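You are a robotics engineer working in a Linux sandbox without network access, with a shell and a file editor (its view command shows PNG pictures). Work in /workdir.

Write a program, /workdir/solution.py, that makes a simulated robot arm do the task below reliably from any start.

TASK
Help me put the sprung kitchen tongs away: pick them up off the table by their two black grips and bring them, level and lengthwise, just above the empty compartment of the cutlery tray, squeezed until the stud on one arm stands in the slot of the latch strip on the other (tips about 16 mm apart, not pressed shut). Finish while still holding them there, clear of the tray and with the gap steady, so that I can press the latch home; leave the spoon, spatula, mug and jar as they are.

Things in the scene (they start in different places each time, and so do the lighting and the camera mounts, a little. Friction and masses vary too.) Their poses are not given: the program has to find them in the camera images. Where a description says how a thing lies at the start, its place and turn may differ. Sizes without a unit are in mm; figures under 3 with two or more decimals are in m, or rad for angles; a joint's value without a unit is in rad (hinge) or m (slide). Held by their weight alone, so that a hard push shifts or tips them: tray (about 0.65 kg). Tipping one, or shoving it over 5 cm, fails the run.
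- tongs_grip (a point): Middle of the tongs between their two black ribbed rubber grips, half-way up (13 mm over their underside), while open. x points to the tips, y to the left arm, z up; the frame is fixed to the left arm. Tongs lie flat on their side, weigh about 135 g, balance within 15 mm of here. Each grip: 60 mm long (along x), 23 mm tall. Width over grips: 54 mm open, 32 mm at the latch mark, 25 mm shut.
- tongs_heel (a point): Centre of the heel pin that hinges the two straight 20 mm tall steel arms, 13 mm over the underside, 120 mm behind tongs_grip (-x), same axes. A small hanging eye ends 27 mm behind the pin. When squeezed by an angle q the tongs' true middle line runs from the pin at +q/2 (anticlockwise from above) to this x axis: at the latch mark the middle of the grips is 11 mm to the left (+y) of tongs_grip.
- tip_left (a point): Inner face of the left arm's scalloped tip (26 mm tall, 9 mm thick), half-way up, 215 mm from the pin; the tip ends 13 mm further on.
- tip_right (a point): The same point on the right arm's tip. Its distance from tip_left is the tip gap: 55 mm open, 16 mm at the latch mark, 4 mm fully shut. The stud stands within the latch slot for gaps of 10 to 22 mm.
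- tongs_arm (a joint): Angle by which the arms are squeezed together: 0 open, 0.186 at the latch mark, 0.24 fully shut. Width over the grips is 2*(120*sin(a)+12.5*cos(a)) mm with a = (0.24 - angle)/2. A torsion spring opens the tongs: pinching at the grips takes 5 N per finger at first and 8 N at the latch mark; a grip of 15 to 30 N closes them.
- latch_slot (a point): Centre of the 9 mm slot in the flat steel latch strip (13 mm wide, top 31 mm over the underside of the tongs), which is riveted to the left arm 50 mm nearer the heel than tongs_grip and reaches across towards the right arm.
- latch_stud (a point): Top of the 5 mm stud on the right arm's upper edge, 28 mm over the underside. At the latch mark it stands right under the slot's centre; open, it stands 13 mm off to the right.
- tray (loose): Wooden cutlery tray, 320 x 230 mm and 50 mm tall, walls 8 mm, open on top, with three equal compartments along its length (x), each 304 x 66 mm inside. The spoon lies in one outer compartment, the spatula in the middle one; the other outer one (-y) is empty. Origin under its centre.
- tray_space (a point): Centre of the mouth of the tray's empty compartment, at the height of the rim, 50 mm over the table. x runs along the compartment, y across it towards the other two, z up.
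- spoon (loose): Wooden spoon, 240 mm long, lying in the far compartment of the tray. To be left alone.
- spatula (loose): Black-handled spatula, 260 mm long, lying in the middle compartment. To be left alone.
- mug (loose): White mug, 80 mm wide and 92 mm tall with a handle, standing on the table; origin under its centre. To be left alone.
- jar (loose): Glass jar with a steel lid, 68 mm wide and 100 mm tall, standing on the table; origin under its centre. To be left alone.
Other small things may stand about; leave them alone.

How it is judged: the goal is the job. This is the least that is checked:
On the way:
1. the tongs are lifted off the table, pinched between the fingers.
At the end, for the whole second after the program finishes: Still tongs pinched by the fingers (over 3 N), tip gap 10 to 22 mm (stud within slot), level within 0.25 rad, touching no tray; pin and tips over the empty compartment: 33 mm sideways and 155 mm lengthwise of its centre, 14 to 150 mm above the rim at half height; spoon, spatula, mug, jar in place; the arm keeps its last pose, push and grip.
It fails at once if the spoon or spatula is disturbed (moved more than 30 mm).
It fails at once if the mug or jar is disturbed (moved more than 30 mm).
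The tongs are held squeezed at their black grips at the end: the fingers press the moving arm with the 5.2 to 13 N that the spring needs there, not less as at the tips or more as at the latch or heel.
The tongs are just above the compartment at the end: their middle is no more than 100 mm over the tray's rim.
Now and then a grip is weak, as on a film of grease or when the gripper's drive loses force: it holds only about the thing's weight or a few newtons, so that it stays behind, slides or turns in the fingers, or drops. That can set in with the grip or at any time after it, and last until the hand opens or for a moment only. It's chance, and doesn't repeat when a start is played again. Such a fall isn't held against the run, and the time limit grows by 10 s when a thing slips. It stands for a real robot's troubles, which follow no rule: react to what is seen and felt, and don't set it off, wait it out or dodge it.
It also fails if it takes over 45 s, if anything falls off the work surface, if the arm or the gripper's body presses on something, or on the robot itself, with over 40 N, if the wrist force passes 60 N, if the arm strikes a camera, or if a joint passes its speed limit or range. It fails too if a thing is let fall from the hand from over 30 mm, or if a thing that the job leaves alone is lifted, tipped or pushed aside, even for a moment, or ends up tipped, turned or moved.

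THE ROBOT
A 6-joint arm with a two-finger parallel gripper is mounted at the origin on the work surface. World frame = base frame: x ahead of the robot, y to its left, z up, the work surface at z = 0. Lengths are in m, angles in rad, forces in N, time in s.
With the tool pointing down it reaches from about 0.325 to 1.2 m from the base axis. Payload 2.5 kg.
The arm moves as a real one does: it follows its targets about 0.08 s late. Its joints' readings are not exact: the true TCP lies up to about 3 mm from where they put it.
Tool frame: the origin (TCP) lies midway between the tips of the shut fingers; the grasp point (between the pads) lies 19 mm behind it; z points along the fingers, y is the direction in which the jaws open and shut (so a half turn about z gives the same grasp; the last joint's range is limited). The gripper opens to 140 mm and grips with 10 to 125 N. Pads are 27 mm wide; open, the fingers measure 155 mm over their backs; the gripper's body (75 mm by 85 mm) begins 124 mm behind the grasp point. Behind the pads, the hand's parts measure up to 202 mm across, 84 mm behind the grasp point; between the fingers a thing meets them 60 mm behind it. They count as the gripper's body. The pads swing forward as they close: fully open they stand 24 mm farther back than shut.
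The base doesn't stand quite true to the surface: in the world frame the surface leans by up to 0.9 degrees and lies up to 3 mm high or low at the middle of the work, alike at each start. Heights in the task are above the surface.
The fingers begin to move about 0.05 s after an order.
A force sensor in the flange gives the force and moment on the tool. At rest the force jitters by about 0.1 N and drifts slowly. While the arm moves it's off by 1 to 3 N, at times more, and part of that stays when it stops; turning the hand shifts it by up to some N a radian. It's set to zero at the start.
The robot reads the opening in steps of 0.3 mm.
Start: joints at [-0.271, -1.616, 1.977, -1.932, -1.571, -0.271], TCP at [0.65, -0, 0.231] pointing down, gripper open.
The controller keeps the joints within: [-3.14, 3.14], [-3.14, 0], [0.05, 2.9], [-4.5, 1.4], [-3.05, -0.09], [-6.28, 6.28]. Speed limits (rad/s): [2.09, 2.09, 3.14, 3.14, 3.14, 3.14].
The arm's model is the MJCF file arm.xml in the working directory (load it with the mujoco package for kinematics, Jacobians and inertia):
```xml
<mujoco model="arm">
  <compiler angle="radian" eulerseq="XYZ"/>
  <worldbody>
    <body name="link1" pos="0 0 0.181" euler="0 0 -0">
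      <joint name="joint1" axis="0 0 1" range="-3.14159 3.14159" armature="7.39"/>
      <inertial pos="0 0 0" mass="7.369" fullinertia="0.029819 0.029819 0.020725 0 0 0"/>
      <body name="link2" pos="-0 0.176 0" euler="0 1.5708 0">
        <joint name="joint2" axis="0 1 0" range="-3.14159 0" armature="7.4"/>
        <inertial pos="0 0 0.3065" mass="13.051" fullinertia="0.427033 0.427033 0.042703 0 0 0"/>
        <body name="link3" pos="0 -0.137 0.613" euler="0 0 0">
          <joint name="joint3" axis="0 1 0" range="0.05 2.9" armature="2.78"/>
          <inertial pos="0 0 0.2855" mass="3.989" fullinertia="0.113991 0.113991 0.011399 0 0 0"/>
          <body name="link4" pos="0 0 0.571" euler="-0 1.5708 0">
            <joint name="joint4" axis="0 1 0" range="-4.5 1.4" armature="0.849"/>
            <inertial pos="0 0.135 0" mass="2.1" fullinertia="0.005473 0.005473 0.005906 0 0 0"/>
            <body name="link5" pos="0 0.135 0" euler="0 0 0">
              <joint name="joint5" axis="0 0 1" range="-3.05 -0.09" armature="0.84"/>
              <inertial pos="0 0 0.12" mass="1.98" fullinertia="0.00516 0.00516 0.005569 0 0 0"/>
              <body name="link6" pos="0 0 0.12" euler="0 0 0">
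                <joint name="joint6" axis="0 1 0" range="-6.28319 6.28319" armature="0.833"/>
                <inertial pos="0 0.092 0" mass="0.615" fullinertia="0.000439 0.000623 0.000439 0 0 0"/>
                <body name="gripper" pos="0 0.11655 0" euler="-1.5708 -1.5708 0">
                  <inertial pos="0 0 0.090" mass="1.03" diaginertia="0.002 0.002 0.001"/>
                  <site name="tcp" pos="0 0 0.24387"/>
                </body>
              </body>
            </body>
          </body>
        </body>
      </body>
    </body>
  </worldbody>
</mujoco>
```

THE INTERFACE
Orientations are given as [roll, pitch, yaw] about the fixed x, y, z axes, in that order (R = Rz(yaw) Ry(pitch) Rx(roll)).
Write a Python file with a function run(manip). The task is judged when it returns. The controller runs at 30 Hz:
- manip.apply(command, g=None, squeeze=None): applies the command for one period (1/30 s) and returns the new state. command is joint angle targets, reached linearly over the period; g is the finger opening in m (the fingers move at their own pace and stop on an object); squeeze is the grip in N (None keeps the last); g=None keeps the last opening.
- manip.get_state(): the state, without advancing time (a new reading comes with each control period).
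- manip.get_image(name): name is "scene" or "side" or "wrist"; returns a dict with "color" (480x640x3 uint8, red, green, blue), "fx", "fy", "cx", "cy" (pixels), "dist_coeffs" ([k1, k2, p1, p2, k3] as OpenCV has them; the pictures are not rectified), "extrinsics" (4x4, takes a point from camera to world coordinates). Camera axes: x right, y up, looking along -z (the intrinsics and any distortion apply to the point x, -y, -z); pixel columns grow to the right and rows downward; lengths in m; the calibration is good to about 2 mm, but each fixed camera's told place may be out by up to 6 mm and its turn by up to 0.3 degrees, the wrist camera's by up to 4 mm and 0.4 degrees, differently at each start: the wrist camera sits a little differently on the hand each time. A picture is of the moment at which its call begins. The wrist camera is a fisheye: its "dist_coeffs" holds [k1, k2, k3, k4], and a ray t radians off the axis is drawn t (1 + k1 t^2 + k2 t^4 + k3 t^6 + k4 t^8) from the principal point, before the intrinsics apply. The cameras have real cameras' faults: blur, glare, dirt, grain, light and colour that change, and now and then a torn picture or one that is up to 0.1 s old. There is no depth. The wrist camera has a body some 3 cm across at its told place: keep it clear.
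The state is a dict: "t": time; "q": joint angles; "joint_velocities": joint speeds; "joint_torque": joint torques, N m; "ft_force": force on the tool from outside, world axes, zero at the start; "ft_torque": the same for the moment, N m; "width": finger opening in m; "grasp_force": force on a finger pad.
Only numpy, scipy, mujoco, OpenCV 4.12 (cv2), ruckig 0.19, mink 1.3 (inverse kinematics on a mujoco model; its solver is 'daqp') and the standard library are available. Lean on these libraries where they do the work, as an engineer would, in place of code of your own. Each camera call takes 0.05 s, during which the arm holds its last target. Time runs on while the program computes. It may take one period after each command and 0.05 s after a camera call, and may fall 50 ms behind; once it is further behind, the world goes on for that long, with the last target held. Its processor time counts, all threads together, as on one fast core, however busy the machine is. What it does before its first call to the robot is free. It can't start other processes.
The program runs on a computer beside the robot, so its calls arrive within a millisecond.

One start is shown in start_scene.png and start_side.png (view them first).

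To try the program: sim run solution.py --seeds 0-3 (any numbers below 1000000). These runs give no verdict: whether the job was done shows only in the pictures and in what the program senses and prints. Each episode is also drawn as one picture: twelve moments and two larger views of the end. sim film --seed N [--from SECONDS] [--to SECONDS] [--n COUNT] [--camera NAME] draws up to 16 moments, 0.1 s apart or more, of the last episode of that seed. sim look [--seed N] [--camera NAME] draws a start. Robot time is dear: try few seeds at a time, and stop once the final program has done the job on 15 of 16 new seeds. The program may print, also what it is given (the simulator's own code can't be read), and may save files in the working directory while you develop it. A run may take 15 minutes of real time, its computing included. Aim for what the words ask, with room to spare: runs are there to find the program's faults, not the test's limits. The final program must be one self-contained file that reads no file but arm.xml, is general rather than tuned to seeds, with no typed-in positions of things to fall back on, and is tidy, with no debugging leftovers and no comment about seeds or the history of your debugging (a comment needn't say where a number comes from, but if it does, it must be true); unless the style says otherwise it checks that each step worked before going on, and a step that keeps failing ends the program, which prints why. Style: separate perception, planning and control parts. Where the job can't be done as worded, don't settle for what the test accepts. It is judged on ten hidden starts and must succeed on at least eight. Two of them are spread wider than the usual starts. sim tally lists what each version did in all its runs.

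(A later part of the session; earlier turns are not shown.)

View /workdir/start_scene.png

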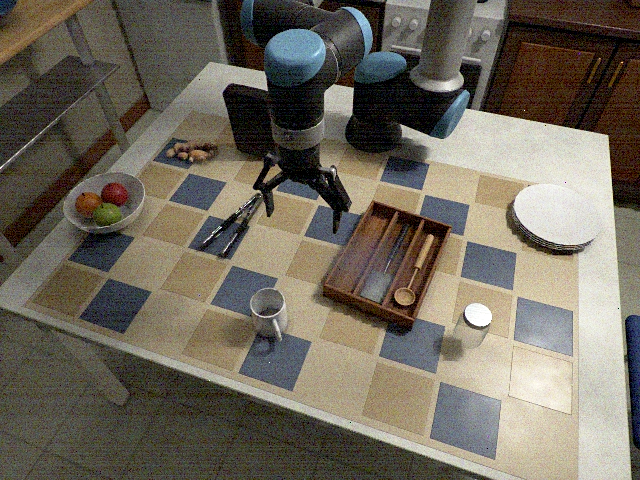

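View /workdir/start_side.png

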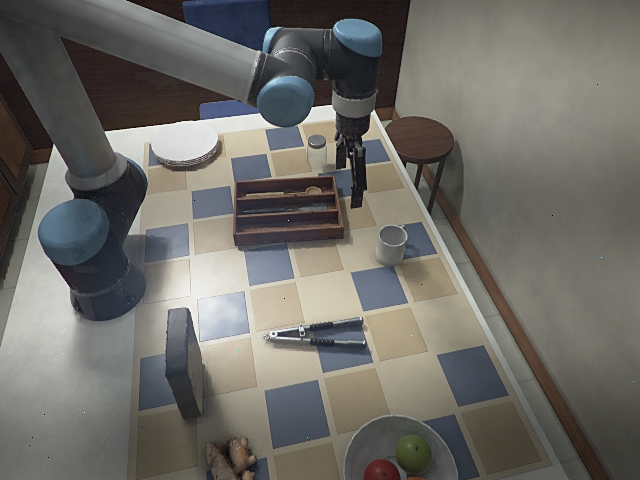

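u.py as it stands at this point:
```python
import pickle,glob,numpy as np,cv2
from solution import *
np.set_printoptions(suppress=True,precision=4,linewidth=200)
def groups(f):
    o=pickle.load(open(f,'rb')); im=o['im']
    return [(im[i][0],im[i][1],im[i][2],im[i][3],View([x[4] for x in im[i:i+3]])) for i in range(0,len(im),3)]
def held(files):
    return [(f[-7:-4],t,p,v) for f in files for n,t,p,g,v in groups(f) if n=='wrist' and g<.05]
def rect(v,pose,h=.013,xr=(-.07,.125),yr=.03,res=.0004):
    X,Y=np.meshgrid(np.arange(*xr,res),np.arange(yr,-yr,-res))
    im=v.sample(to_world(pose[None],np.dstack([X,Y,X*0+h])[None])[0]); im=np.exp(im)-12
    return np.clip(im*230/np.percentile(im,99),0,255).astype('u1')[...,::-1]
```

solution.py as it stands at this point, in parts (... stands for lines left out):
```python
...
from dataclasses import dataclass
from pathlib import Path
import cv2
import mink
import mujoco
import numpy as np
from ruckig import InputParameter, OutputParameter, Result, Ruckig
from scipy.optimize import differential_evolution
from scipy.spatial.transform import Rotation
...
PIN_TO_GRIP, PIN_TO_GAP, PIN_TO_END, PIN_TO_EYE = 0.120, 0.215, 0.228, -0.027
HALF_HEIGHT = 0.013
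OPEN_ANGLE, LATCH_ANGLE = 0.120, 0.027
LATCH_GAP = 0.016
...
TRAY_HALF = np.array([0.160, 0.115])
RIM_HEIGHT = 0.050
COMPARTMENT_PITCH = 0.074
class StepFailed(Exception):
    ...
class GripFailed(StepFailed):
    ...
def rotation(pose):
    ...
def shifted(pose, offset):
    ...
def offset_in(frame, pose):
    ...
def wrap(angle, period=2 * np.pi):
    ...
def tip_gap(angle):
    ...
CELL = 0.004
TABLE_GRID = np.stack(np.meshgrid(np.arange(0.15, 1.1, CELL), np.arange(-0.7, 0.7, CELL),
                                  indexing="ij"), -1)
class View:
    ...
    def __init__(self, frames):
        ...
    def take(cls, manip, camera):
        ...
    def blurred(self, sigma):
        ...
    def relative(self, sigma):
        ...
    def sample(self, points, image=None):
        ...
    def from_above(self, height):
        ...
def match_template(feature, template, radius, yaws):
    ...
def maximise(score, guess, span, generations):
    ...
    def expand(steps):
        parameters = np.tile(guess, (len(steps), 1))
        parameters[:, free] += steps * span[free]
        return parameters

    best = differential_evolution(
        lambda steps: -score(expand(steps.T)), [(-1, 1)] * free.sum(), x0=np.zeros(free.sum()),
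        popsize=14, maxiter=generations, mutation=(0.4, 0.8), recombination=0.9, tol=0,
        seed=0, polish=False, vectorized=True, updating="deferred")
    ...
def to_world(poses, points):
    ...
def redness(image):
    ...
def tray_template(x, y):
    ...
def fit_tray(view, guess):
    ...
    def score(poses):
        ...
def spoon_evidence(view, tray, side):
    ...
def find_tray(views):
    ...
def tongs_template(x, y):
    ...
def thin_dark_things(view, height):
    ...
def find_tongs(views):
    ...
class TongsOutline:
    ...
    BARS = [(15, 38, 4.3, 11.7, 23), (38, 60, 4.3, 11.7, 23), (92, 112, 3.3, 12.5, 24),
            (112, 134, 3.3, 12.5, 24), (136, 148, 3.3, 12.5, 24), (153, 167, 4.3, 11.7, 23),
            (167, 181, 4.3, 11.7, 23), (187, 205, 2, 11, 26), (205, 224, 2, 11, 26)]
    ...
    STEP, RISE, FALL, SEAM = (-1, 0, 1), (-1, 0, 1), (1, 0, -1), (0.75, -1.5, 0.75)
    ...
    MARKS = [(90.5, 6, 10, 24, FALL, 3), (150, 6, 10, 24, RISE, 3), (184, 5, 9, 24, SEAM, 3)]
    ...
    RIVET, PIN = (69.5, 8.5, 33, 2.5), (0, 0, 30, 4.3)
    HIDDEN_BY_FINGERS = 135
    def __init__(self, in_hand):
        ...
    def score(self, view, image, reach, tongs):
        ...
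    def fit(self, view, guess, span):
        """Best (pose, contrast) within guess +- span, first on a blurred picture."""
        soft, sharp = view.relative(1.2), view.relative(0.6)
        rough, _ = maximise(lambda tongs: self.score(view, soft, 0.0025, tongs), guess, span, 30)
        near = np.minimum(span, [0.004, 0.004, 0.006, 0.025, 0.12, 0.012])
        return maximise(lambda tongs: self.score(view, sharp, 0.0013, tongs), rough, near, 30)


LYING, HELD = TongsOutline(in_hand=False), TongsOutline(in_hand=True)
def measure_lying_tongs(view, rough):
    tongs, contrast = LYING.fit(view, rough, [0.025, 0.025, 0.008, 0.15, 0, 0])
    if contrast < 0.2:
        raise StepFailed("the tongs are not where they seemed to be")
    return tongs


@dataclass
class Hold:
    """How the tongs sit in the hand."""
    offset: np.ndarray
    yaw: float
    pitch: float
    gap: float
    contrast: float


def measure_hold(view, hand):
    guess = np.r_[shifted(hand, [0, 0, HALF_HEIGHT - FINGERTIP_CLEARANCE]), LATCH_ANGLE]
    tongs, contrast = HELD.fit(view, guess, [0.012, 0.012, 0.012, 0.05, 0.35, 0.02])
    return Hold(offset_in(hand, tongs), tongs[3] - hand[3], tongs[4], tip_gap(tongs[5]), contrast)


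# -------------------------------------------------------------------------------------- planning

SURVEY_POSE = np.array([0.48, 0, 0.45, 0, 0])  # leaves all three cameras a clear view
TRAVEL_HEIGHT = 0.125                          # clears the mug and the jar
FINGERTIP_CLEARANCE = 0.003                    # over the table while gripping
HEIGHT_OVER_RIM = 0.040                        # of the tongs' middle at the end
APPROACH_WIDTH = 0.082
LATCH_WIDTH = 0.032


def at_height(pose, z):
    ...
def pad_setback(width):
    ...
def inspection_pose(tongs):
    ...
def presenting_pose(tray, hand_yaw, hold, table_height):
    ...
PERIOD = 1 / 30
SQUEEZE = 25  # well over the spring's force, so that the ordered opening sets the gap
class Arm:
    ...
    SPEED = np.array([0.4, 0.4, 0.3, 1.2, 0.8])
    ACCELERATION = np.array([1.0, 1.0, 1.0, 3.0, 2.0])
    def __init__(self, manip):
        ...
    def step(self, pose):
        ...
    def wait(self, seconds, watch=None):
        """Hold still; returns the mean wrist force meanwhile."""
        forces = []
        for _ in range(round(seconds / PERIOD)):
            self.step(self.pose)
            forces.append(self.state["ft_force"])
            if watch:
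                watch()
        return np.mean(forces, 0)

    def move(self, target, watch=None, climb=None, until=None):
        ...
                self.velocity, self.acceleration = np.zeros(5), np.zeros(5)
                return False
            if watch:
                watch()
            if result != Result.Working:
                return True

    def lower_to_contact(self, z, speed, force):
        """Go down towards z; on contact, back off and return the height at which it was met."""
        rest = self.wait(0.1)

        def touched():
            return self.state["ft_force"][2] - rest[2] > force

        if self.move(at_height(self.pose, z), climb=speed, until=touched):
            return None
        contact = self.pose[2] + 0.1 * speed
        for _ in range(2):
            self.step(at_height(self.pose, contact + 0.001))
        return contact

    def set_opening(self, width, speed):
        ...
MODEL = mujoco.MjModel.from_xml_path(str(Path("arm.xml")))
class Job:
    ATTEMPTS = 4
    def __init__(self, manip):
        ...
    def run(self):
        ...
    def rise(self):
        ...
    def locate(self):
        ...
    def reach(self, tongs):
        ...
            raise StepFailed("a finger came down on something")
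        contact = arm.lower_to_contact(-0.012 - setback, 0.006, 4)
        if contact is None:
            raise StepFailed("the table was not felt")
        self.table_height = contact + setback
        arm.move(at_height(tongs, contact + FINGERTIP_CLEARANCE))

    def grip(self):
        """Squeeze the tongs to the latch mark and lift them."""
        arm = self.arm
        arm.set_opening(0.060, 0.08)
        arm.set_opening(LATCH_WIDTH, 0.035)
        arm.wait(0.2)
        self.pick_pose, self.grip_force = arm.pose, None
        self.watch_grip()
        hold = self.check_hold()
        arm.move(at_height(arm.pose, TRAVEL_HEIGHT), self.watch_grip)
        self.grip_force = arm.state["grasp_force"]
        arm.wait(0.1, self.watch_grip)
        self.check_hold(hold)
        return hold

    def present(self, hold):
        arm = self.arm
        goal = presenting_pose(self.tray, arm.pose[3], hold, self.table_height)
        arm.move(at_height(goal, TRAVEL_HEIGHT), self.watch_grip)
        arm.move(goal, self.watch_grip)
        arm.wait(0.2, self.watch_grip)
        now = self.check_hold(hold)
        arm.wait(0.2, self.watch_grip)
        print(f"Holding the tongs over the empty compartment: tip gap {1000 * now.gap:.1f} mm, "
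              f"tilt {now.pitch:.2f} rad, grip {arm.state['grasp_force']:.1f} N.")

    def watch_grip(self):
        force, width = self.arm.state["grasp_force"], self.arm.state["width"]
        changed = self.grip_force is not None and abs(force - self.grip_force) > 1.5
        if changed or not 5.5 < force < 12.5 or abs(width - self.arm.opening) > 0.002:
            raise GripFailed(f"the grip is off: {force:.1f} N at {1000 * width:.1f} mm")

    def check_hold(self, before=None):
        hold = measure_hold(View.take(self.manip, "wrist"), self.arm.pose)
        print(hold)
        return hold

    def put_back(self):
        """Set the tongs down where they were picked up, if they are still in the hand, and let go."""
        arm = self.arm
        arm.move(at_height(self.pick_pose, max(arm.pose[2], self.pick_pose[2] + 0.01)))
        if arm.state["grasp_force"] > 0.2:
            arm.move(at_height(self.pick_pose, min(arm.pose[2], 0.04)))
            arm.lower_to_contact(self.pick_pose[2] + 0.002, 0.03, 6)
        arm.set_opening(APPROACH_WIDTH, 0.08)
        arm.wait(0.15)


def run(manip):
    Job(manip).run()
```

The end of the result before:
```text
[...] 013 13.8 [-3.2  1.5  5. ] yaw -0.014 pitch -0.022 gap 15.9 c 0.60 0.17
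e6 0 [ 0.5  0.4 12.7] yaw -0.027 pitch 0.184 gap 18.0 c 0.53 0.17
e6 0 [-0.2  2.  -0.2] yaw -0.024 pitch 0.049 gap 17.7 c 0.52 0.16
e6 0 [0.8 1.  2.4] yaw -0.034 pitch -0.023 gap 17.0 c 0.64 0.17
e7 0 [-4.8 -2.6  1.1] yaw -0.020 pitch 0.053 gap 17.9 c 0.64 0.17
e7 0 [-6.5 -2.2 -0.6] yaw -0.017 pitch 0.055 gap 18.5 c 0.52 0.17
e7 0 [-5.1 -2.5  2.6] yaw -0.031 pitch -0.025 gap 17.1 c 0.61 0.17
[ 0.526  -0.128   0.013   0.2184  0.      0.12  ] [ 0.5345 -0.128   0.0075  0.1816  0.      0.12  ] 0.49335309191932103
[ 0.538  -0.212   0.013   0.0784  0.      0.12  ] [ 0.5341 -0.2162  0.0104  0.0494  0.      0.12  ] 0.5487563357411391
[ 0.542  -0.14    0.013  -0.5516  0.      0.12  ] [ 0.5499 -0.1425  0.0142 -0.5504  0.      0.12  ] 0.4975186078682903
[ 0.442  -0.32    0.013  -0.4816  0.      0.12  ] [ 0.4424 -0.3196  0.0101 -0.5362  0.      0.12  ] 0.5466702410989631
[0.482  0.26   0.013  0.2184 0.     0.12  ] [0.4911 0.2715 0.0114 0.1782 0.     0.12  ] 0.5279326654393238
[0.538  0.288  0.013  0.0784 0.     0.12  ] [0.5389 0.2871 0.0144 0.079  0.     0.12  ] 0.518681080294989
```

```bash
cd /workdir; python - <<'E'
s=open('solution.py').read()
a=s.index('def measure_hold'); b=s.index('# -------------------------------------------------------------------------------------- planning')
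s=s[:a]+'''def measure_hold(view, hand, first=None):
    """Without an earlier measurement the tongs still rest on the table, and so are level."""
    if first is None:
        offset, span = [0, 0, 0.008], [0.015, 0.010, 0.010, 0.06, 0, 0.02]
    else:  # they may have turned or slid down, but not up
        offset, span = first.offset - [0, 0, 0.006], [0.015, 0.004, 0.009, 0.06, 0.4, 0.02]
    tongs, contrast = HELD.fit(view, np.r_[shifted(hand, offset), LATCH_ANGLE], span)
    return Hold(offset_in(hand, tongs), tongs[3] - hand[3], tongs[4], tip_gap(tongs[5]), contrast)


'''+s[b:]
s=s.replace('''        near = np.minimum(span, [0.004, 0.004, 0.006, 0.025, 0.12, 0.012])
        return maximise(lambda tongs: self.score(view, sharp, 0.0013, tongs), rough, near, 30)
''','''        near = np.array([0.004, 0.004, 0.006, 0.025, 0.12, 0.012])
        low, high = np.maximum(rough - near, guess - span), np.minimum(rough + near, guess + span)
        return maximise(lambda tongs: self.score(view, sharp, 0.0013, tongs),
                        (low + high) / 2, (high - low) / 2, 30)
''').replace('''        hold = measure_hold(View.take(self.manip, "wrist"), self.arm.pose)''','''        hold = measure_hold(View.take(self.manip, "wrist"), self.arm.pose, before)''')
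open('solution.py','w').write(s)
E
cat > x1.py <<'E'

def _exp(self):
    arm=self.arm; t=self.locate(); self.reach(t); base=arm.pose.copy()
    arm.set_opening(.06,.08); arm.set_opening(.032,.035); arm.wait(.2); hold=self.check_hold(); p0=arm.pose.copy()
    for pitch in (.12,-.12,.25,-.25):
        arm.set_opening(.065,.08); p=arm.pose.copy(); p[2]=p0[2]+.002; p[4]=pitch; p[0:2]=p0[:2]-.008*pitch*np.array([np.cos(p[3]),np.sin(p[3])]); arm.move(p)
        arm.set_opening(.032,.035); arm.wait(.1); p=arm.pose.copy()
        arm.move(np.r_[p[:2],.07,p[3],0]); arm.wait(.25); print(-pitch,arm.state['grasp_force']); self.check_hold(hold); arm.move(p)
    arm.set_opening(.065,.08); arm.move(p0); arm.set_opening(.032,.035); self.rise()
    self.grip_force=None; self.present(hold)
    arm.opening=.07; arm.wait(1); self.rise(); arm.opening=.14; arm.move(SURVEY_POSE); arm.wait(.1)
    [View.take(self.manip, name) for name in ("scene", "side", "wrist")]
Job.run=_exp
E
cat solution.py x1.py rec.py | sed "s#data/r{#data/x{#" > dev.py; sim run dev.py --seeds 26-27 | sed 's/np.float64//g'; python - <<'E'
import pickle,numpy as np
o=pickle.load(open('/workdir/data/r008.pkl','rb'))
for p,g,s in o['log']:
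    if 8.3<s['t']<10.9: print(round(s['t'],2),round(p[2],4),round(g,4),round(s['width'],4),round(s['grasp_force'],2),s['ft_force'].round(1))
E
```

```text
seed 26: ran (39.69 s, 1.38 s of it while the program computed)
  peaks (forces smoothed over 0.04 s; joint_speed as a share of its limit): {'wrist_N': 6.88, 'joint_speed': 0.34}
  printed:
    Hold(offset=array([-0.00250202, -0.00057242,  0.00486552]), yaw=(-0.0016276245652650512), pitch=(0.0), gap=(0.01656505327162187), contrast=(0.43950144919239453))
    -0.12 7.344368621706963
    Hold(offset=array([-0.00237666, -0.00064906, -0.00068039]), yaw=(0.0035500925204314804), pitch=(-0.13277132135031966), gap=(0.01691435520860333), contrast=(0.43552028905493306))
    0.12 7.385702580213547
    Hold(offset=array([-0.00367283, -0.00040342, -0.00235424]), yaw=(0.01619639481579882), pitch=(0.1728393653991565), gap=(0.017659810049898614), contrast=(0.3248395542197226))
    -0.25 7.2785769402980804
    Hold(offset=array([-0.00274659, -0.00062999, -0.0004322 ]), yaw=(0.010297921677427158), pitch=(-0.24922561772280602), gap=(0.017339008485354045), contrast=(0.4727823648328259))
    0.25 7.39465557038784
    Hold(offset=array([-0.00332368, -0.00073023,  0.00077918]), yaw=(0.01688229089809201), pitch=(0.3079594321097025), gap=(0.01785563232129109), contrast=(0.2975901537565685))
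    Hold(offset=array([-0.00425638, -0.00063483, -0.0018771 ]), yaw=(0.02238579735682414), pitch=(0.050850603894716316), gap=(0.01785099140343093), contrast=(0.47201099548065917))
    Holding the tongs over the empty compartment: tip gap 17.9 mm, tilt 0.05 rad, grip 7.3 N.
    data/x015.pkl table 0.005575662013130737
seed 27: ran (39.37 s, 1.35 s of it while the program computed)
  peaks (forces smoothed over 0.04 s; joint_speed as a share of its limit): {'wrist_N': 15.64, 'joint_speed': 0.4}
  printed:
    Hold(offset=array([-0.00367129, -0.00412665,  0.00289254]), yaw=(-0.007267624867635825), pitch=(0.0), gap=(0.01642611127208205), contrast=(0.5682846337327385))
    -0.12 7.102104127407074
    Hold(offset=array([-0.00622898, -0.00352938, -0.01004232]), yaw=(0.011963222457861064), pitch=(-0.045702817639855065), gap=(0.018557524170229475), contrast=(0.431516174394826))
    0.12 7.147410660982132
    Hold(offset=array([-0.00424887, -0.00403561, -0.00292438]), yaw=(0.006423481816058299), pitch=(0.14688824321867866), gap=(0.017683100457422787), contrast=(0.5870109205521571))
    -0.25 7.043143808841705
    Hold(offset=array([-0.01113751, -0.00327103,  0.0018525 ]), yaw=(0.0025090867735393513), pitch=(0.13670131582702783), gap=(0.019539236811794185), contrast=(0.2963812338555355))
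    0.25 7.153965532779694
    Hold(offset=array([-0.00398439, -0.00443912, -0.00016442]), yaw=(0.009478384770052431), pitch=(0.28518865215014594), gap=(0.01743506600001871), contrast=(0.6076666442943746))
    Hold(offset=array([-0.00381234, -0.00438229,  0.00104855]), yaw=(-0.002864583624201944), pitch=(-0.03964563701976624), gap=(0.01528728688547024), contrast=(0.5543077331000653))
    Holding the tongs over the empty compartment: tip gap 15.3 mm, tilt -0.04 rad, grip 7.1 N.
    data/x014.pkl table 0.005575662013130737
seed 26 drawn, picture: /workdir/pics/film_16_26.png
seed 27 drawn, picture: /workdir/pics/film_16_27.png
2 run
8.32 -0.001 0.082 0.082 0.0 [ 0.4 -0.2  0.4]
8.36 -0.0012 0.082 0.082 0.0 [ 0.  -0.1  0.7]
8.39 -0.0014 0.082 0.082 0.0 [-0.2 -0.4  0.6]
8.43 -0.0016 0.082 0.082 0.0 [-0.9 -0.6  0.4]
8.46 -0.0018 0.082 0.082 0.0 [-0.4  0.1  0.3]
8.49 -0.002 0.082 0.082 0.0 [-0.6 -0.2  0.2]
8.53 -0.0022 0.082 0.082 0.0 [-0.5 -0.6  0.1]
8.56 -0.0024 0.082 0.082 0.0 [-0.9 -0.5  0. ]
8.59 -0.0026 0.082 0.082 0.0 [-0.1 -0.8  0.4]
8.62 -0.0028 0.082 0.082 0.0 [-0.4 -0.3  0.2]
8.66 -0.003 0.082 0.082 0.0 [-0.1 -0.2  0.2]
8.69 -0.0032 0.082 0.082 0.0 [-0.5 -0.4  0.2]
8.72 -0.0034 0.082 0.082 0.0 [-0.5 -0.2  0.9]
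8.76 -0.0036 0.082 0.082 0.0 [-0.5 -0.4  0.5]
8.79 -0.0038 0.082 0.082 1.33 [-1.4  0.1  3. ]
8.82 -0.004 0.082 0.082 8.57 [-7.   1.6 17.5]
8.86 -0.0024 0.082 0.082 11.41 [-10.    2.8  23. ]
8.89 -0.0024 0.082 0.082 0.0 [-1.3 -0.3 -0.1]
8.93 -0.0023 0.082 0.082 0.0 [-0.2  0.1  0.9]
8.96 -0.002 0.082 0.082 0.0 [0.2 0.1 0.7]
8.99 -0.0015 0.082 0.082 0.0 [ 0.  -0.2  0.3]
9.03 -0.0008 0.082 0.082 0.0 [0.1 0.1 0.2]
9.06 -0.0005 0.082 0.082 0.0 [-0.2 -0.1  0.2]
9.09 -0.0004 0.082 0.082 0.0 [ 0.5 -0.3  0.6]
9.12 -0.0004 0.082 0.082 0.0 [0.3 0.1 0.9]
9.16 0.0001 0.0796 0.082 0.0 [-0.   0.1  0.4]
9.19 0.0005 0.0771 0.0805 0.0 [-0.2  0.5  0.1]
9.22 0.001 0.0747 0.0781 0.0 [ 0.3 -0.3 -0. ]
9.26 0.0014 0.0722 0.0756 0.0 [ 0.4 -0.5 -0.1]
9.29 0.0018 0.0698 0.0732 0.0 [ 0.7 -0.1 -0.5]
9.32 0.0021 0.0673 0.0708 0.0 [ 0.4 -0.  -0.2]
9.36 0.0025 0.0649 0.0683 0.0 [ 0.5 -0.2 -0.4]
9.39 0.0028 0.0624 0.0659 0.0 [ 0.3 -0.5  0.2]
9.43 0.0032 0.06 0.0634 0.35 [ 0.2 -0.4  0.2]
9.46 0.0033 0.0588 0.061 0.05 [ 0.8 -0.4  0.2]
9.49 0.0035 0.0577 0.0592 0.18 [0.9 0.1 0.1]
9.53 0.0036 0.0565 0.0579 0.03 [ 0.6 -0.2  0.1]
9.56 0.0037 0.0553 0.057 1.49 [ 0.5 -1.4  0.2]
9.59 0.0039 0.0542 0.0558 4.47 [ 0.2 -0.2  0. ]
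9.62 0.004 0.053 0.0546 4.59 [0.2 0.3 0.2]
9.66 0.0041 0.0518 0.0537 4.74 [0.6 0.2 0.2]
9.69 0.0043 0.0507 0.0525 4.88 [-0.   0.4  0.2]
9.72 0.0044 0.0495 0.0512 5.01 [-0.1 -0.   0.3]
9.76 0.0045 0.0483 0.05 5.14 [-0.   0.   0.3]
9.79 0.0046 0.0472 0.0488 5.27 [-0.  -0.1 -0.3]
9.82 0.0047 0.046 0.0479 5.4 [-0.2 -0.2  0. ]
9.86 0.0048 0.0448 0.0467 5.52 [-0.2  0.2 -0.3]
9.89 0.0049 0.0437 0.0454 5.66 [ 0.3  0.  -0.2]
9.93 0.005 0.0425 0.0442 5.79 [ 0.4 -0.1 -0.7]
9.96 0.0051 0.0413 0.043 5.93 [ 0.6 -0.2 -0.2]
9.99 0.0052 0.0402 0.0421 6.07 [ 0.6 -0.6 -0.5]
10.03 0.0053 0.039 0.0409 6.21 [ 0.8 -0.2 -0.6]
10.06 0.0054 0.0378 0.0396 6.36 [ 0.7 -0.4 -0.3]
10.09 0.0055 0.0367 0.0384 6.51 [ 0.6 -0.3 -0.4]
10.12 0.0055 0.0355 0.0372 6.65 [ 0.6 -0.2 -0.5]
10.16 0.0056 0.0343 0.0363 6.8 [ 0.1 -0.  -0.6]
10.19 0.0057 0.0332 0.0351 6.95 [ 0.4 -0.1 -0.4]
10.22 0.0058 0.032 0.0339 7.1 [ 0.3 -0.1 -0.5]
10.26 0.0058 0.032 0.0326 7.25 [ 0.3 -0.1 -0.7]
10.29 0.0058 0.032 0.0323 7.23 [ 0.1 -0.3 -1.2]
10.32 0.0058 0.032 0.0323 7.25 [ 0.1 -0.4 -1. ]
10.36 0.0058 0.032 0.0323 7.25 [ 0.4 -0.5 -1.3]
10.39 0.0058 0.032 0.0323 7.25 [ 0.2 -0.2 -1.2]
10.43 0.0058 0.032 0.0323 7.25 [-0.1 -0.4 -0.7]
10.72 0.0058 0.032 0.0323 7.25 [ 0.3 -0.2 -1. ]
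10.75 0.0061 0.032 0.0323 7.23 [ 0.1 -0.3 -1.5]
10.78 0.0069 0.032 0.0323 7.23 [ 0.2 -0.5 -1.7]
10.82 0.0085 0.032 0.0323 7.23 [-0.  -0.4 -1.5]
10.85 0.0111 0.032 0.0323 7.22 [-0.2 -0.7 -2.5]
10.88 0.0149 0.032 0.0323 7.23 [-0.4 -0.5 -3. ]
```

```bash
cd /workdir; cat > v6.py <<'E'
from u import *
H=held(sorted(glob.glob('data/x*.pkl')))
ims=[rect(v,shifted(p,[0,0,.005])) for f,t,p,v in H]
top=np.vstack([np.hstack(ims[i:i+3]) for i in range(0,len(ims),3)])
R=[]
for f in sorted(glob.glob('data/x*.pkl')):
    G=groups(f); tr=pickle.load(open(f,'rb'))['tray']
    R.append(np.hstack([rect(g[4],tr,.05,(-.195,.195),.16,.0008)[:,:487] for g in G[-5:-2]]))
cv2.imwrite('pics/m.png',np.vstack([top[:,:1461]]+R))
E
python v6.py
```

View /workdir/pics/m.png

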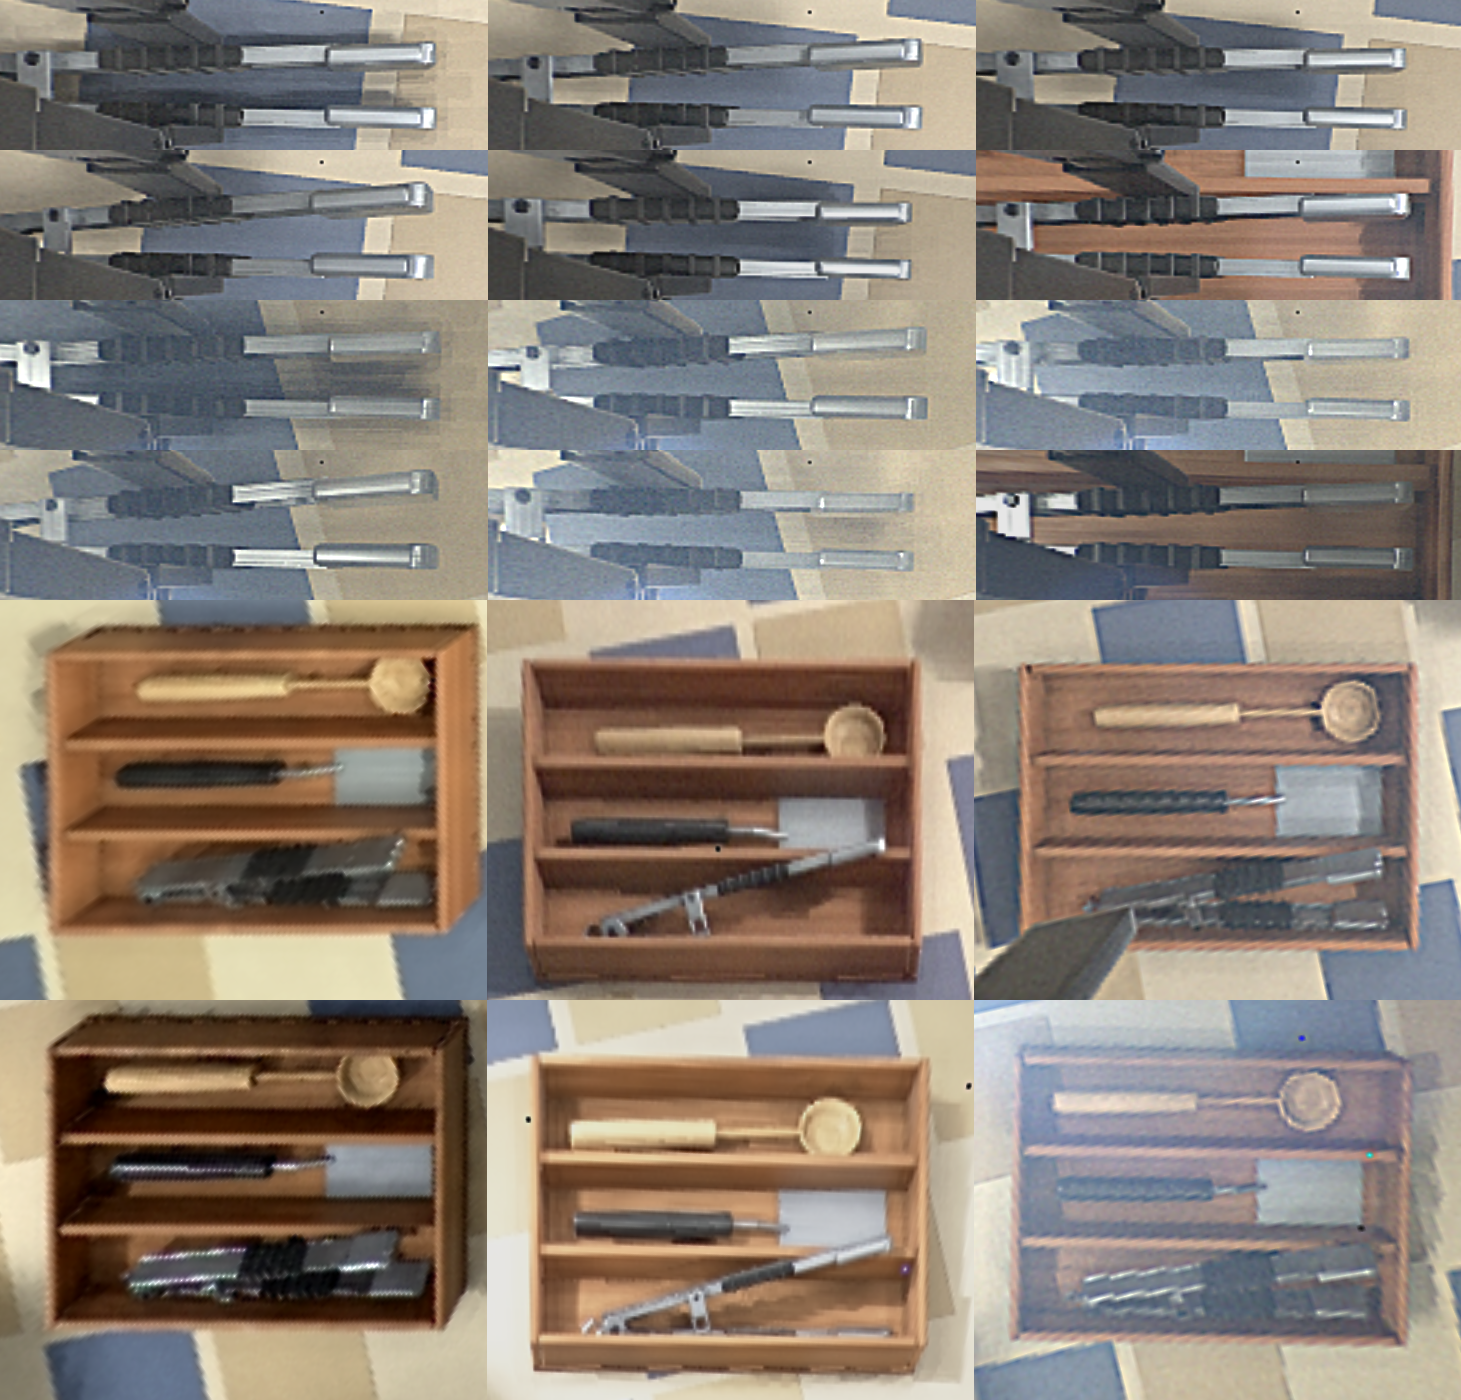

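```bash
cd /workdir; cat > t3.py <<'E'
from u import *
import solution as S,scipy.optimize as so,time,sys
from multiprocessing import Pool
def go(cfg):
    errs=[];gross=[];T=[]
    for seed in range(3):
        S.differential_evolution=lambda *a,**k: so.differential_evolution(*a,**{**k,'seed':seed,**cfg})
        for f in sorted(glob.glob('data/[rx]*.pkl'))[:8]:
            H=held([f]); first=measure_hold(H[0][3],H[0][2]); tr=[0,0] if '/r' in f else [-.12,.12,-.25,.25,0]
            for (_,t,p,v),pt in zip(H[1:],tr):
                t0=time.process_time(); h=measure_hold(v,p,first); T.append(time.process_time()-t0); errs.append([abs(h.pitch-pt),abs(h.offset[2]-first.offset[2])*1e3,h.contrast])
            if seed==0:
              for dp in(-.7,.7):
                h=measure_hold(H[-1][3],H[-1][2]+[0,0,0,0,dp],first); gross.append(h.contrast/first.contrast)
    e=np.array(errs); return cfg,np.percentile(e[:,0],[50,90,97,100]),np.percentile(e[:,1],[50,90,100]),e[:,2].mean(),np.mean(T),np.sort(gross)[-4:]
if __name__=='__main__':
  for r in Pool(4).map(go,[{},dict(popsize=25),dict(strategy='randtobest1bin',popsize=20),dict(strategy='currenttobest1bin',popsize=16,maxiter=40)]): print(*r)
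E
OMP_NUM_THREADS=1 python t3.py
```

```text
{} [0.0287 0.0518 0.0874 0.3867] [ 1.9557  6.6196 12.9349] 0.5250935250561163 0.16101364186363626 [0.8344 0.8774 0.8818 0.9792]
{'popsize': 25} [0.0273 0.0455 0.091  0.4573] [ 2.1292  6.5896 13.43  ] 0.5275143312647035 0.2814253049090908 [0.8187 0.8428 0.8843 0.9796]
{'strategy': 'randtobest1bin', 'popsize': 20} [0.0277 0.0469 0.0765 0.2818] [ 2.0435  6.6157 13.6181] 0.5290179359443853 0.22556714613636347 [0.8147 0.8781 0.8822 0.9801]
{'strategy': 'currenttobest1bin', 'popsize': 16, 'maxiter': 40} [0.0281 0.0435 0.078  0.0787] [ 1.88    6.6638 13.7625] 0.5306322898174693 0.23939535236363657 [0.8453 0.8782 0.8802 0.9797]
```

```bash
cd /workdir; python - <<'E'
s=open('solution.py').read()
s=s.replace('''        popsize=14, maxiter=generations, mutation=(0.4, 0.8), recombination=0.9, tol=0,
        seed=0, polish=False, vectorized=True, updating="deferred")''','''        strategy="currenttobest1bin", popsize=16, maxiter=generations, mutation=(0.4, 0.8),
        recombination=0.9, tol=0, seed=0, polish=False, vectorized=True, updating="deferred")''')
s=s.replace("guess, span, 30)","guess, span, 40)")
a=s.index('    def grip(self)'); b=s.index('def run(manip)')
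s=s[:a]+'''    def grip(self):
        """Squeeze the tongs to the latch mark and lift them; returns how they sit in the hand."""
        arm = self.arm
        arm.set_opening(0.060, 0.08)
        arm.set_opening(LATCH_WIDTH, 0.035)
        arm.wait(0.2)
        self.pick_pose, self.grip_force = arm.pose, arm.state["grasp_force"]
        self.watch_grip()
        hold = self.check_hold()
        arm.move(at_height(arm.pose, TRAVEL_HEIGHT), self.watch_grip)
        arm.wait(0.2, self.watch_grip)
        self.check_hold(hold)
        return hold

    def present(self, hold):
        """Carry the tongs to the compartment and make sure that they are still held right."""
        arm = self.arm
        goal = presenting_pose(self.tray, arm.pose[3], hold, self.table_height)
        arm.move(at_height(goal, TRAVEL_HEIGHT), self.watch_grip)
        arm.move(goal, self.watch_grip)
        arm.wait(0.2, self.watch_grip)
        now = self.check_hold(hold)
        arm.wait(0.1, self.watch_grip)
        print(f"Holding the tongs over the empty compartment: tip gap {1000 * now.gap:.1f} mm, "
              f"tilt {now.pitch:.2f} rad, grip {arm.state['grasp_force']:.1f} N.")

    def watch_grip(self):
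        """At the grips the spring pushes back with a steady force at the ordered opening."""
        force, width = self.arm.state["grasp_force"], self.arm.state["width"]
        steady = abs(force - self.grip_force) < 1.5 and abs(width - LATCH_WIDTH) < 0.002
        if not (steady and 5.5 < force < 12.5):
            raise GripFailed(f"the grip is off: {force:.1f} N at {1000 * width:.1f} mm")

    def check_hold(self, first=None):
        """Look at the tongs in the hand, and compare them with the first look."""
        hold = measure_hold(View.take(self.manip, "wrist"), self.arm.pose, first)
        fault = hold.fault(first)
        if fault:
            raise GripFailed(fault)
        return hold

    def put_back(self):
        """Set the tongs down where they were picked up and let go, unless they are gone."""
        arm = self.arm

        def watch():
            if arm.state["grasp_force"] < 0.1:
                raise GripFailed("the tongs are out of the hand")

        try:
            if np.linalg.norm(arm.pose[:2] - self.pick_pose[:2]) > 0.02:
                arm.move(at_height(arm.pose, DANGLING_HEIGHT), watch)
                arm.move(at_height(self.pick_pose, DANGLING_HEIGHT), watch)
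            arm.move(self.pick_pose, watch, climb=0.1, until=arm.force_guard(25))
            arm.wait(0.1)
            arm.set_opening(APPROACH_WIDTH, 0.08)
            arm.wait(0.1)
        except GripFailed as failure:
            print(f"{arm.state['t']:.1f} s: {failure}")


'''+s[b:]
s=s.replace('''    contrast: float

''','''    contrast: float

    def fault(self, first):
        """What is wrong with this hold, if anything, given the first one measured."""
        if self.contrast < (0.6 * first.contrast if first else 0.2):
            return "the tongs are not seen lying between the fingers"
        if abs(self.pitch) > 0.15:
            return f"the tongs have tilted by {self.pitch:.2f} rad"
        if abs(self.gap - LATCH_GAP) > 0.0045:
            return f"the tip gap is {1000 * self.gap:.1f} mm"
        if first and np.linalg.norm(self.offset - first.offset) > 0.012:
            return "the tongs have slid in the fingers"
        return None

''')
s=s.replace('''FINGERTIP_CLEARANCE = 0.003 ''','''DANGLING_HEIGHT = 0.170                        # tongs that have turned still clear the tray
FINGERTIP_CLEARANCE = 0.003 ''')
s=s.replace('''    def lower_to_contact(self, z, speed, force):
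        """Go down towards z; on contact, back off and return the height at which it was met."""
        rest = self.wait(0.1)

        def touched():
            return self.state["ft_force"][2] - rest[2] > force

        if self.move(at_height(self.pose, z), climb=speed, until=touched):
''','''    def force_guard(self, limit):
        """A test for move(): has the upward force on the hand grown by more than the limit?"""
        rest = self.state["ft_force"][2]
        return lambda: self.state["ft_force"][2] - rest > limit

    def lower_to_contact(self, z, speed, force):
        """Go down towards z; on contact, back off and return the height at which it was met."""
        self.wait(0.15)
        if self.move(at_height(self.pose, z), climb=speed, until=self.force_guard(force)):
''').replace('''        """Hold still; returns the mean wrist force meanwhile."""
        forces = []
''','').replace('''            forces.append(self.state["ft_force"])
''','').replace('''        return np.mean(forces, 0)
''','')
open('solution.py','w').write(s)
r=open('rec.py').read()
r=r.replace("def run(manip)","""_mh=measure_hold
def measure_hold(*a):
    h=_mh(*a); print((h.offset*1000).round(1),'yaw %.3f pitch %.3f gap %.1f c %.2f'%(h.yaw,h.pitch,h.gap*1000,h.contrast)); return h
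def run(manip)""")
open('rec.py','w').write(r)
E
cat > t4.py <<'E'
from u import *
for f in sorted(glob.glob('data/[rx]*.pkl')):
    H=held([f]); first=measure_hold(H[0][3],H[0][2])
    print(f,first.fault(None),[measure_hold(v,p,first).fault(first) for _,t,p,v in H[1:]])
    o=[]
    for dp in(-1,-.6,.6,1):
        h=measure_hold(H[-1][3],H[-1][2]+[0,0,0,0,dp],first); h.pitch-=dp; o.append((h.fault(first) or 'MISSED')[10:22])
    print('     gross',o)
E
python t4.py;  cat solution.py rec.py > dev.py; sim run dev.py --seeds 30-35 | grep -v drawn
```

```text
data/r008.pkl None [None, None]
     gross ['have tilted ', 'have tilted ', 'have tilted ', 'have tilted ']
data/r009.pkl None [None, None]
     gross ['have tilted ', 'have tilted ', 'have tilted ', 'have tilted ']
data/r010.pkl None [None, None]
     gross ['have tilted ', 'have tilted ', 'have tilted ', 'have tilted ']
data/r011.pkl None [None, None]
     gross ['are not seen', 'have tilted ', 'have tilted ', 'have tilted ']
data/r012.pkl None [None, None]
     gross ['have tilted ', 'have tilted ', 'have tilted ', 'have tilted ']
data/r013.pkl None [None, None]
     gross ['are not seen', 'have tilted ', 'have tilted ', 'have tilted ']
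data/x014.pkl None [None, None, 'the tongs have tilted by -0.29 rad', 'the tongs have tilted by 0.29 rad', None]
     gross ['are not seen', 'have tilted ', 'have tilted ', 'are not seen']
data/x015.pkl None [None, None, 'the tongs have tilted by -0.17 rad', 'the tongs have tilted by 0.31 rad', None]
     gross ['have tilted ', 'have tilted ', 'have tilted ', 'have tilted ']
seed 30: ran (16.44 s, 1.26 s of it while the program computed)
  peaks (forces smoothed over 0.04 s; joint_speed as a share of its limit): {'wrist_N': 12.46, 'joint_speed': 0.36}
  printed:
    [-3.7 -1.4  3.1] yaw -0.008 pitch 0.000 gap 16.5 c 0.63
    [-3.  -1.1  4.4] yaw 0.002 pitch -0.035 gap 15.8 c 0.61
    [-3.3 -1.5  4. ] yaw -0.008 pitch -0.026 gap 15.5 c 0.71
    Holding the tongs over the empty compartment: tip gap 15.5 mm, tilt -0.03 rad, grip 7.2 N.
    data/r017.pkl table 0.0029756620131307296
seed 31: ran (16.59 s, 1.24 s of it while the program computed)
  peaks (forces smoothed over 0.04 s; joint_speed as a share of its limit): {'wrist_N': 11.97, 'joint_speed': 0.34}
  printed:
    [-3.8 -4.7  3.4] yaw -0.005 pitch 0.000 gap 16.1 c 0.53
    [-3.9 -4.4  2.6] yaw 0.001 pitch 0.001 gap 16.7 c 0.55
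    [-3.2 -4.5  4.5] yaw -0.004 pitch -0.031 gap 16.2 c 0.55
    Holding the tongs over the empty compartment: tip gap 16.2 mm, tilt -0.03 rad, grip 7.1 N.
    data/r019.pkl table 0.00637566201313074
seed 32: ran (16.24 s, 1.26 s of it while the program computed)
  peaks (forces smoothed over 0.04 s; joint_speed as a share of its limit): {'wrist_N': 10.22, 'joint_speed': 0.32}
  printed:
    [-3.3 -1.1  6.5] yaw 0.005 pitch 0.000 gap 16.2 c 0.66
    [-2.9 -1.1  7.4] yaw 0.006 pitch -0.034 gap 15.0 c 0.66
    [-3.1 -0.8  6.9] yaw 0.006 pitch -0.025 gap 16.6 c 0.67
    Holding the tongs over the empty compartment: tip gap 16.6 mm, tilt -0.02 rad, grip 7.2 N.
    data/r018.pkl table 0.005175662013130736
seed 33: ran (17.07 s, 1.29 s of it while the program computed)
  peaks (forces smoothed over 0.04 s; joint_speed as a share of its limit): {'wrist_N': 11.25, 'joint_speed': 0.38}
  printed:
    [-3.8 -1.2  2.6] yaw 0.002 pitch 0.000 gap 15.6 c 0.66
    [-4.4 -1.   1. ] yaw 0.009 pitch 0.046 gap 15.7 c 0.58
    [-2.7 -2.   3.9] yaw 0.004 pitch -0.060 gap 15.8 c 0.65
    Holding the tongs over the empty compartment: tip gap 15.8 mm, tilt -0.06 rad, grip 7.0 N.
    data/r016.pkl table 0.0023756620131307263
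seed 34: ran (16.53 s, 1.15 s of it while the program computed)
  peaks (forces smoothed over 0.04 s; joint_speed as a share of its limit): {'wrist_N': 15.1, 'joint_speed': 0.35}
  printed:
    [-3.4 -0.3  5.6] yaw -0.002 pitch 0.000 gap 16.2 c 0.57
    [-2.7 -0.2  6.3] yaw 0.007 pitch -0.035 gap 16.7 c 0.54
    [-3.  -0.3  6.2] yaw -0.001 pitch -0.023 gap 15.6 c 0.66
    Holding the tongs over the empty compartment: tip gap 15.6 mm, tilt -0.02 rad, grip 7.3 N.
    data/r021.pkl table 0.00317566201313073
seed 35: ran (16.72 s, 1.18 s of it while the program computed)
  peaks (forces smoothed over 0.04 s; joint_speed as a share of its limit): {'wrist_N': 14.95, 'joint_speed': 0.38}
  printed:
    [-2.9 -1.8  0.1] yaw -0.010 pitch 0.000 gap 16.7 c 0.53
    [-3.8 -1.4 -2.3] yaw 0.006 pitch 0.048 gap 17.9 c 0.42
    [-2.5 -1.9  2.4] yaw -0.007 pitch -0.017 gap 16.7 c 0.61
    Holding the tongs over the empty compartment: tip gap 16.7 mm, tilt -0.02 rad, grip 7.3 N.
    data/r020.pkl table 0.002575662013130727
6 run
```

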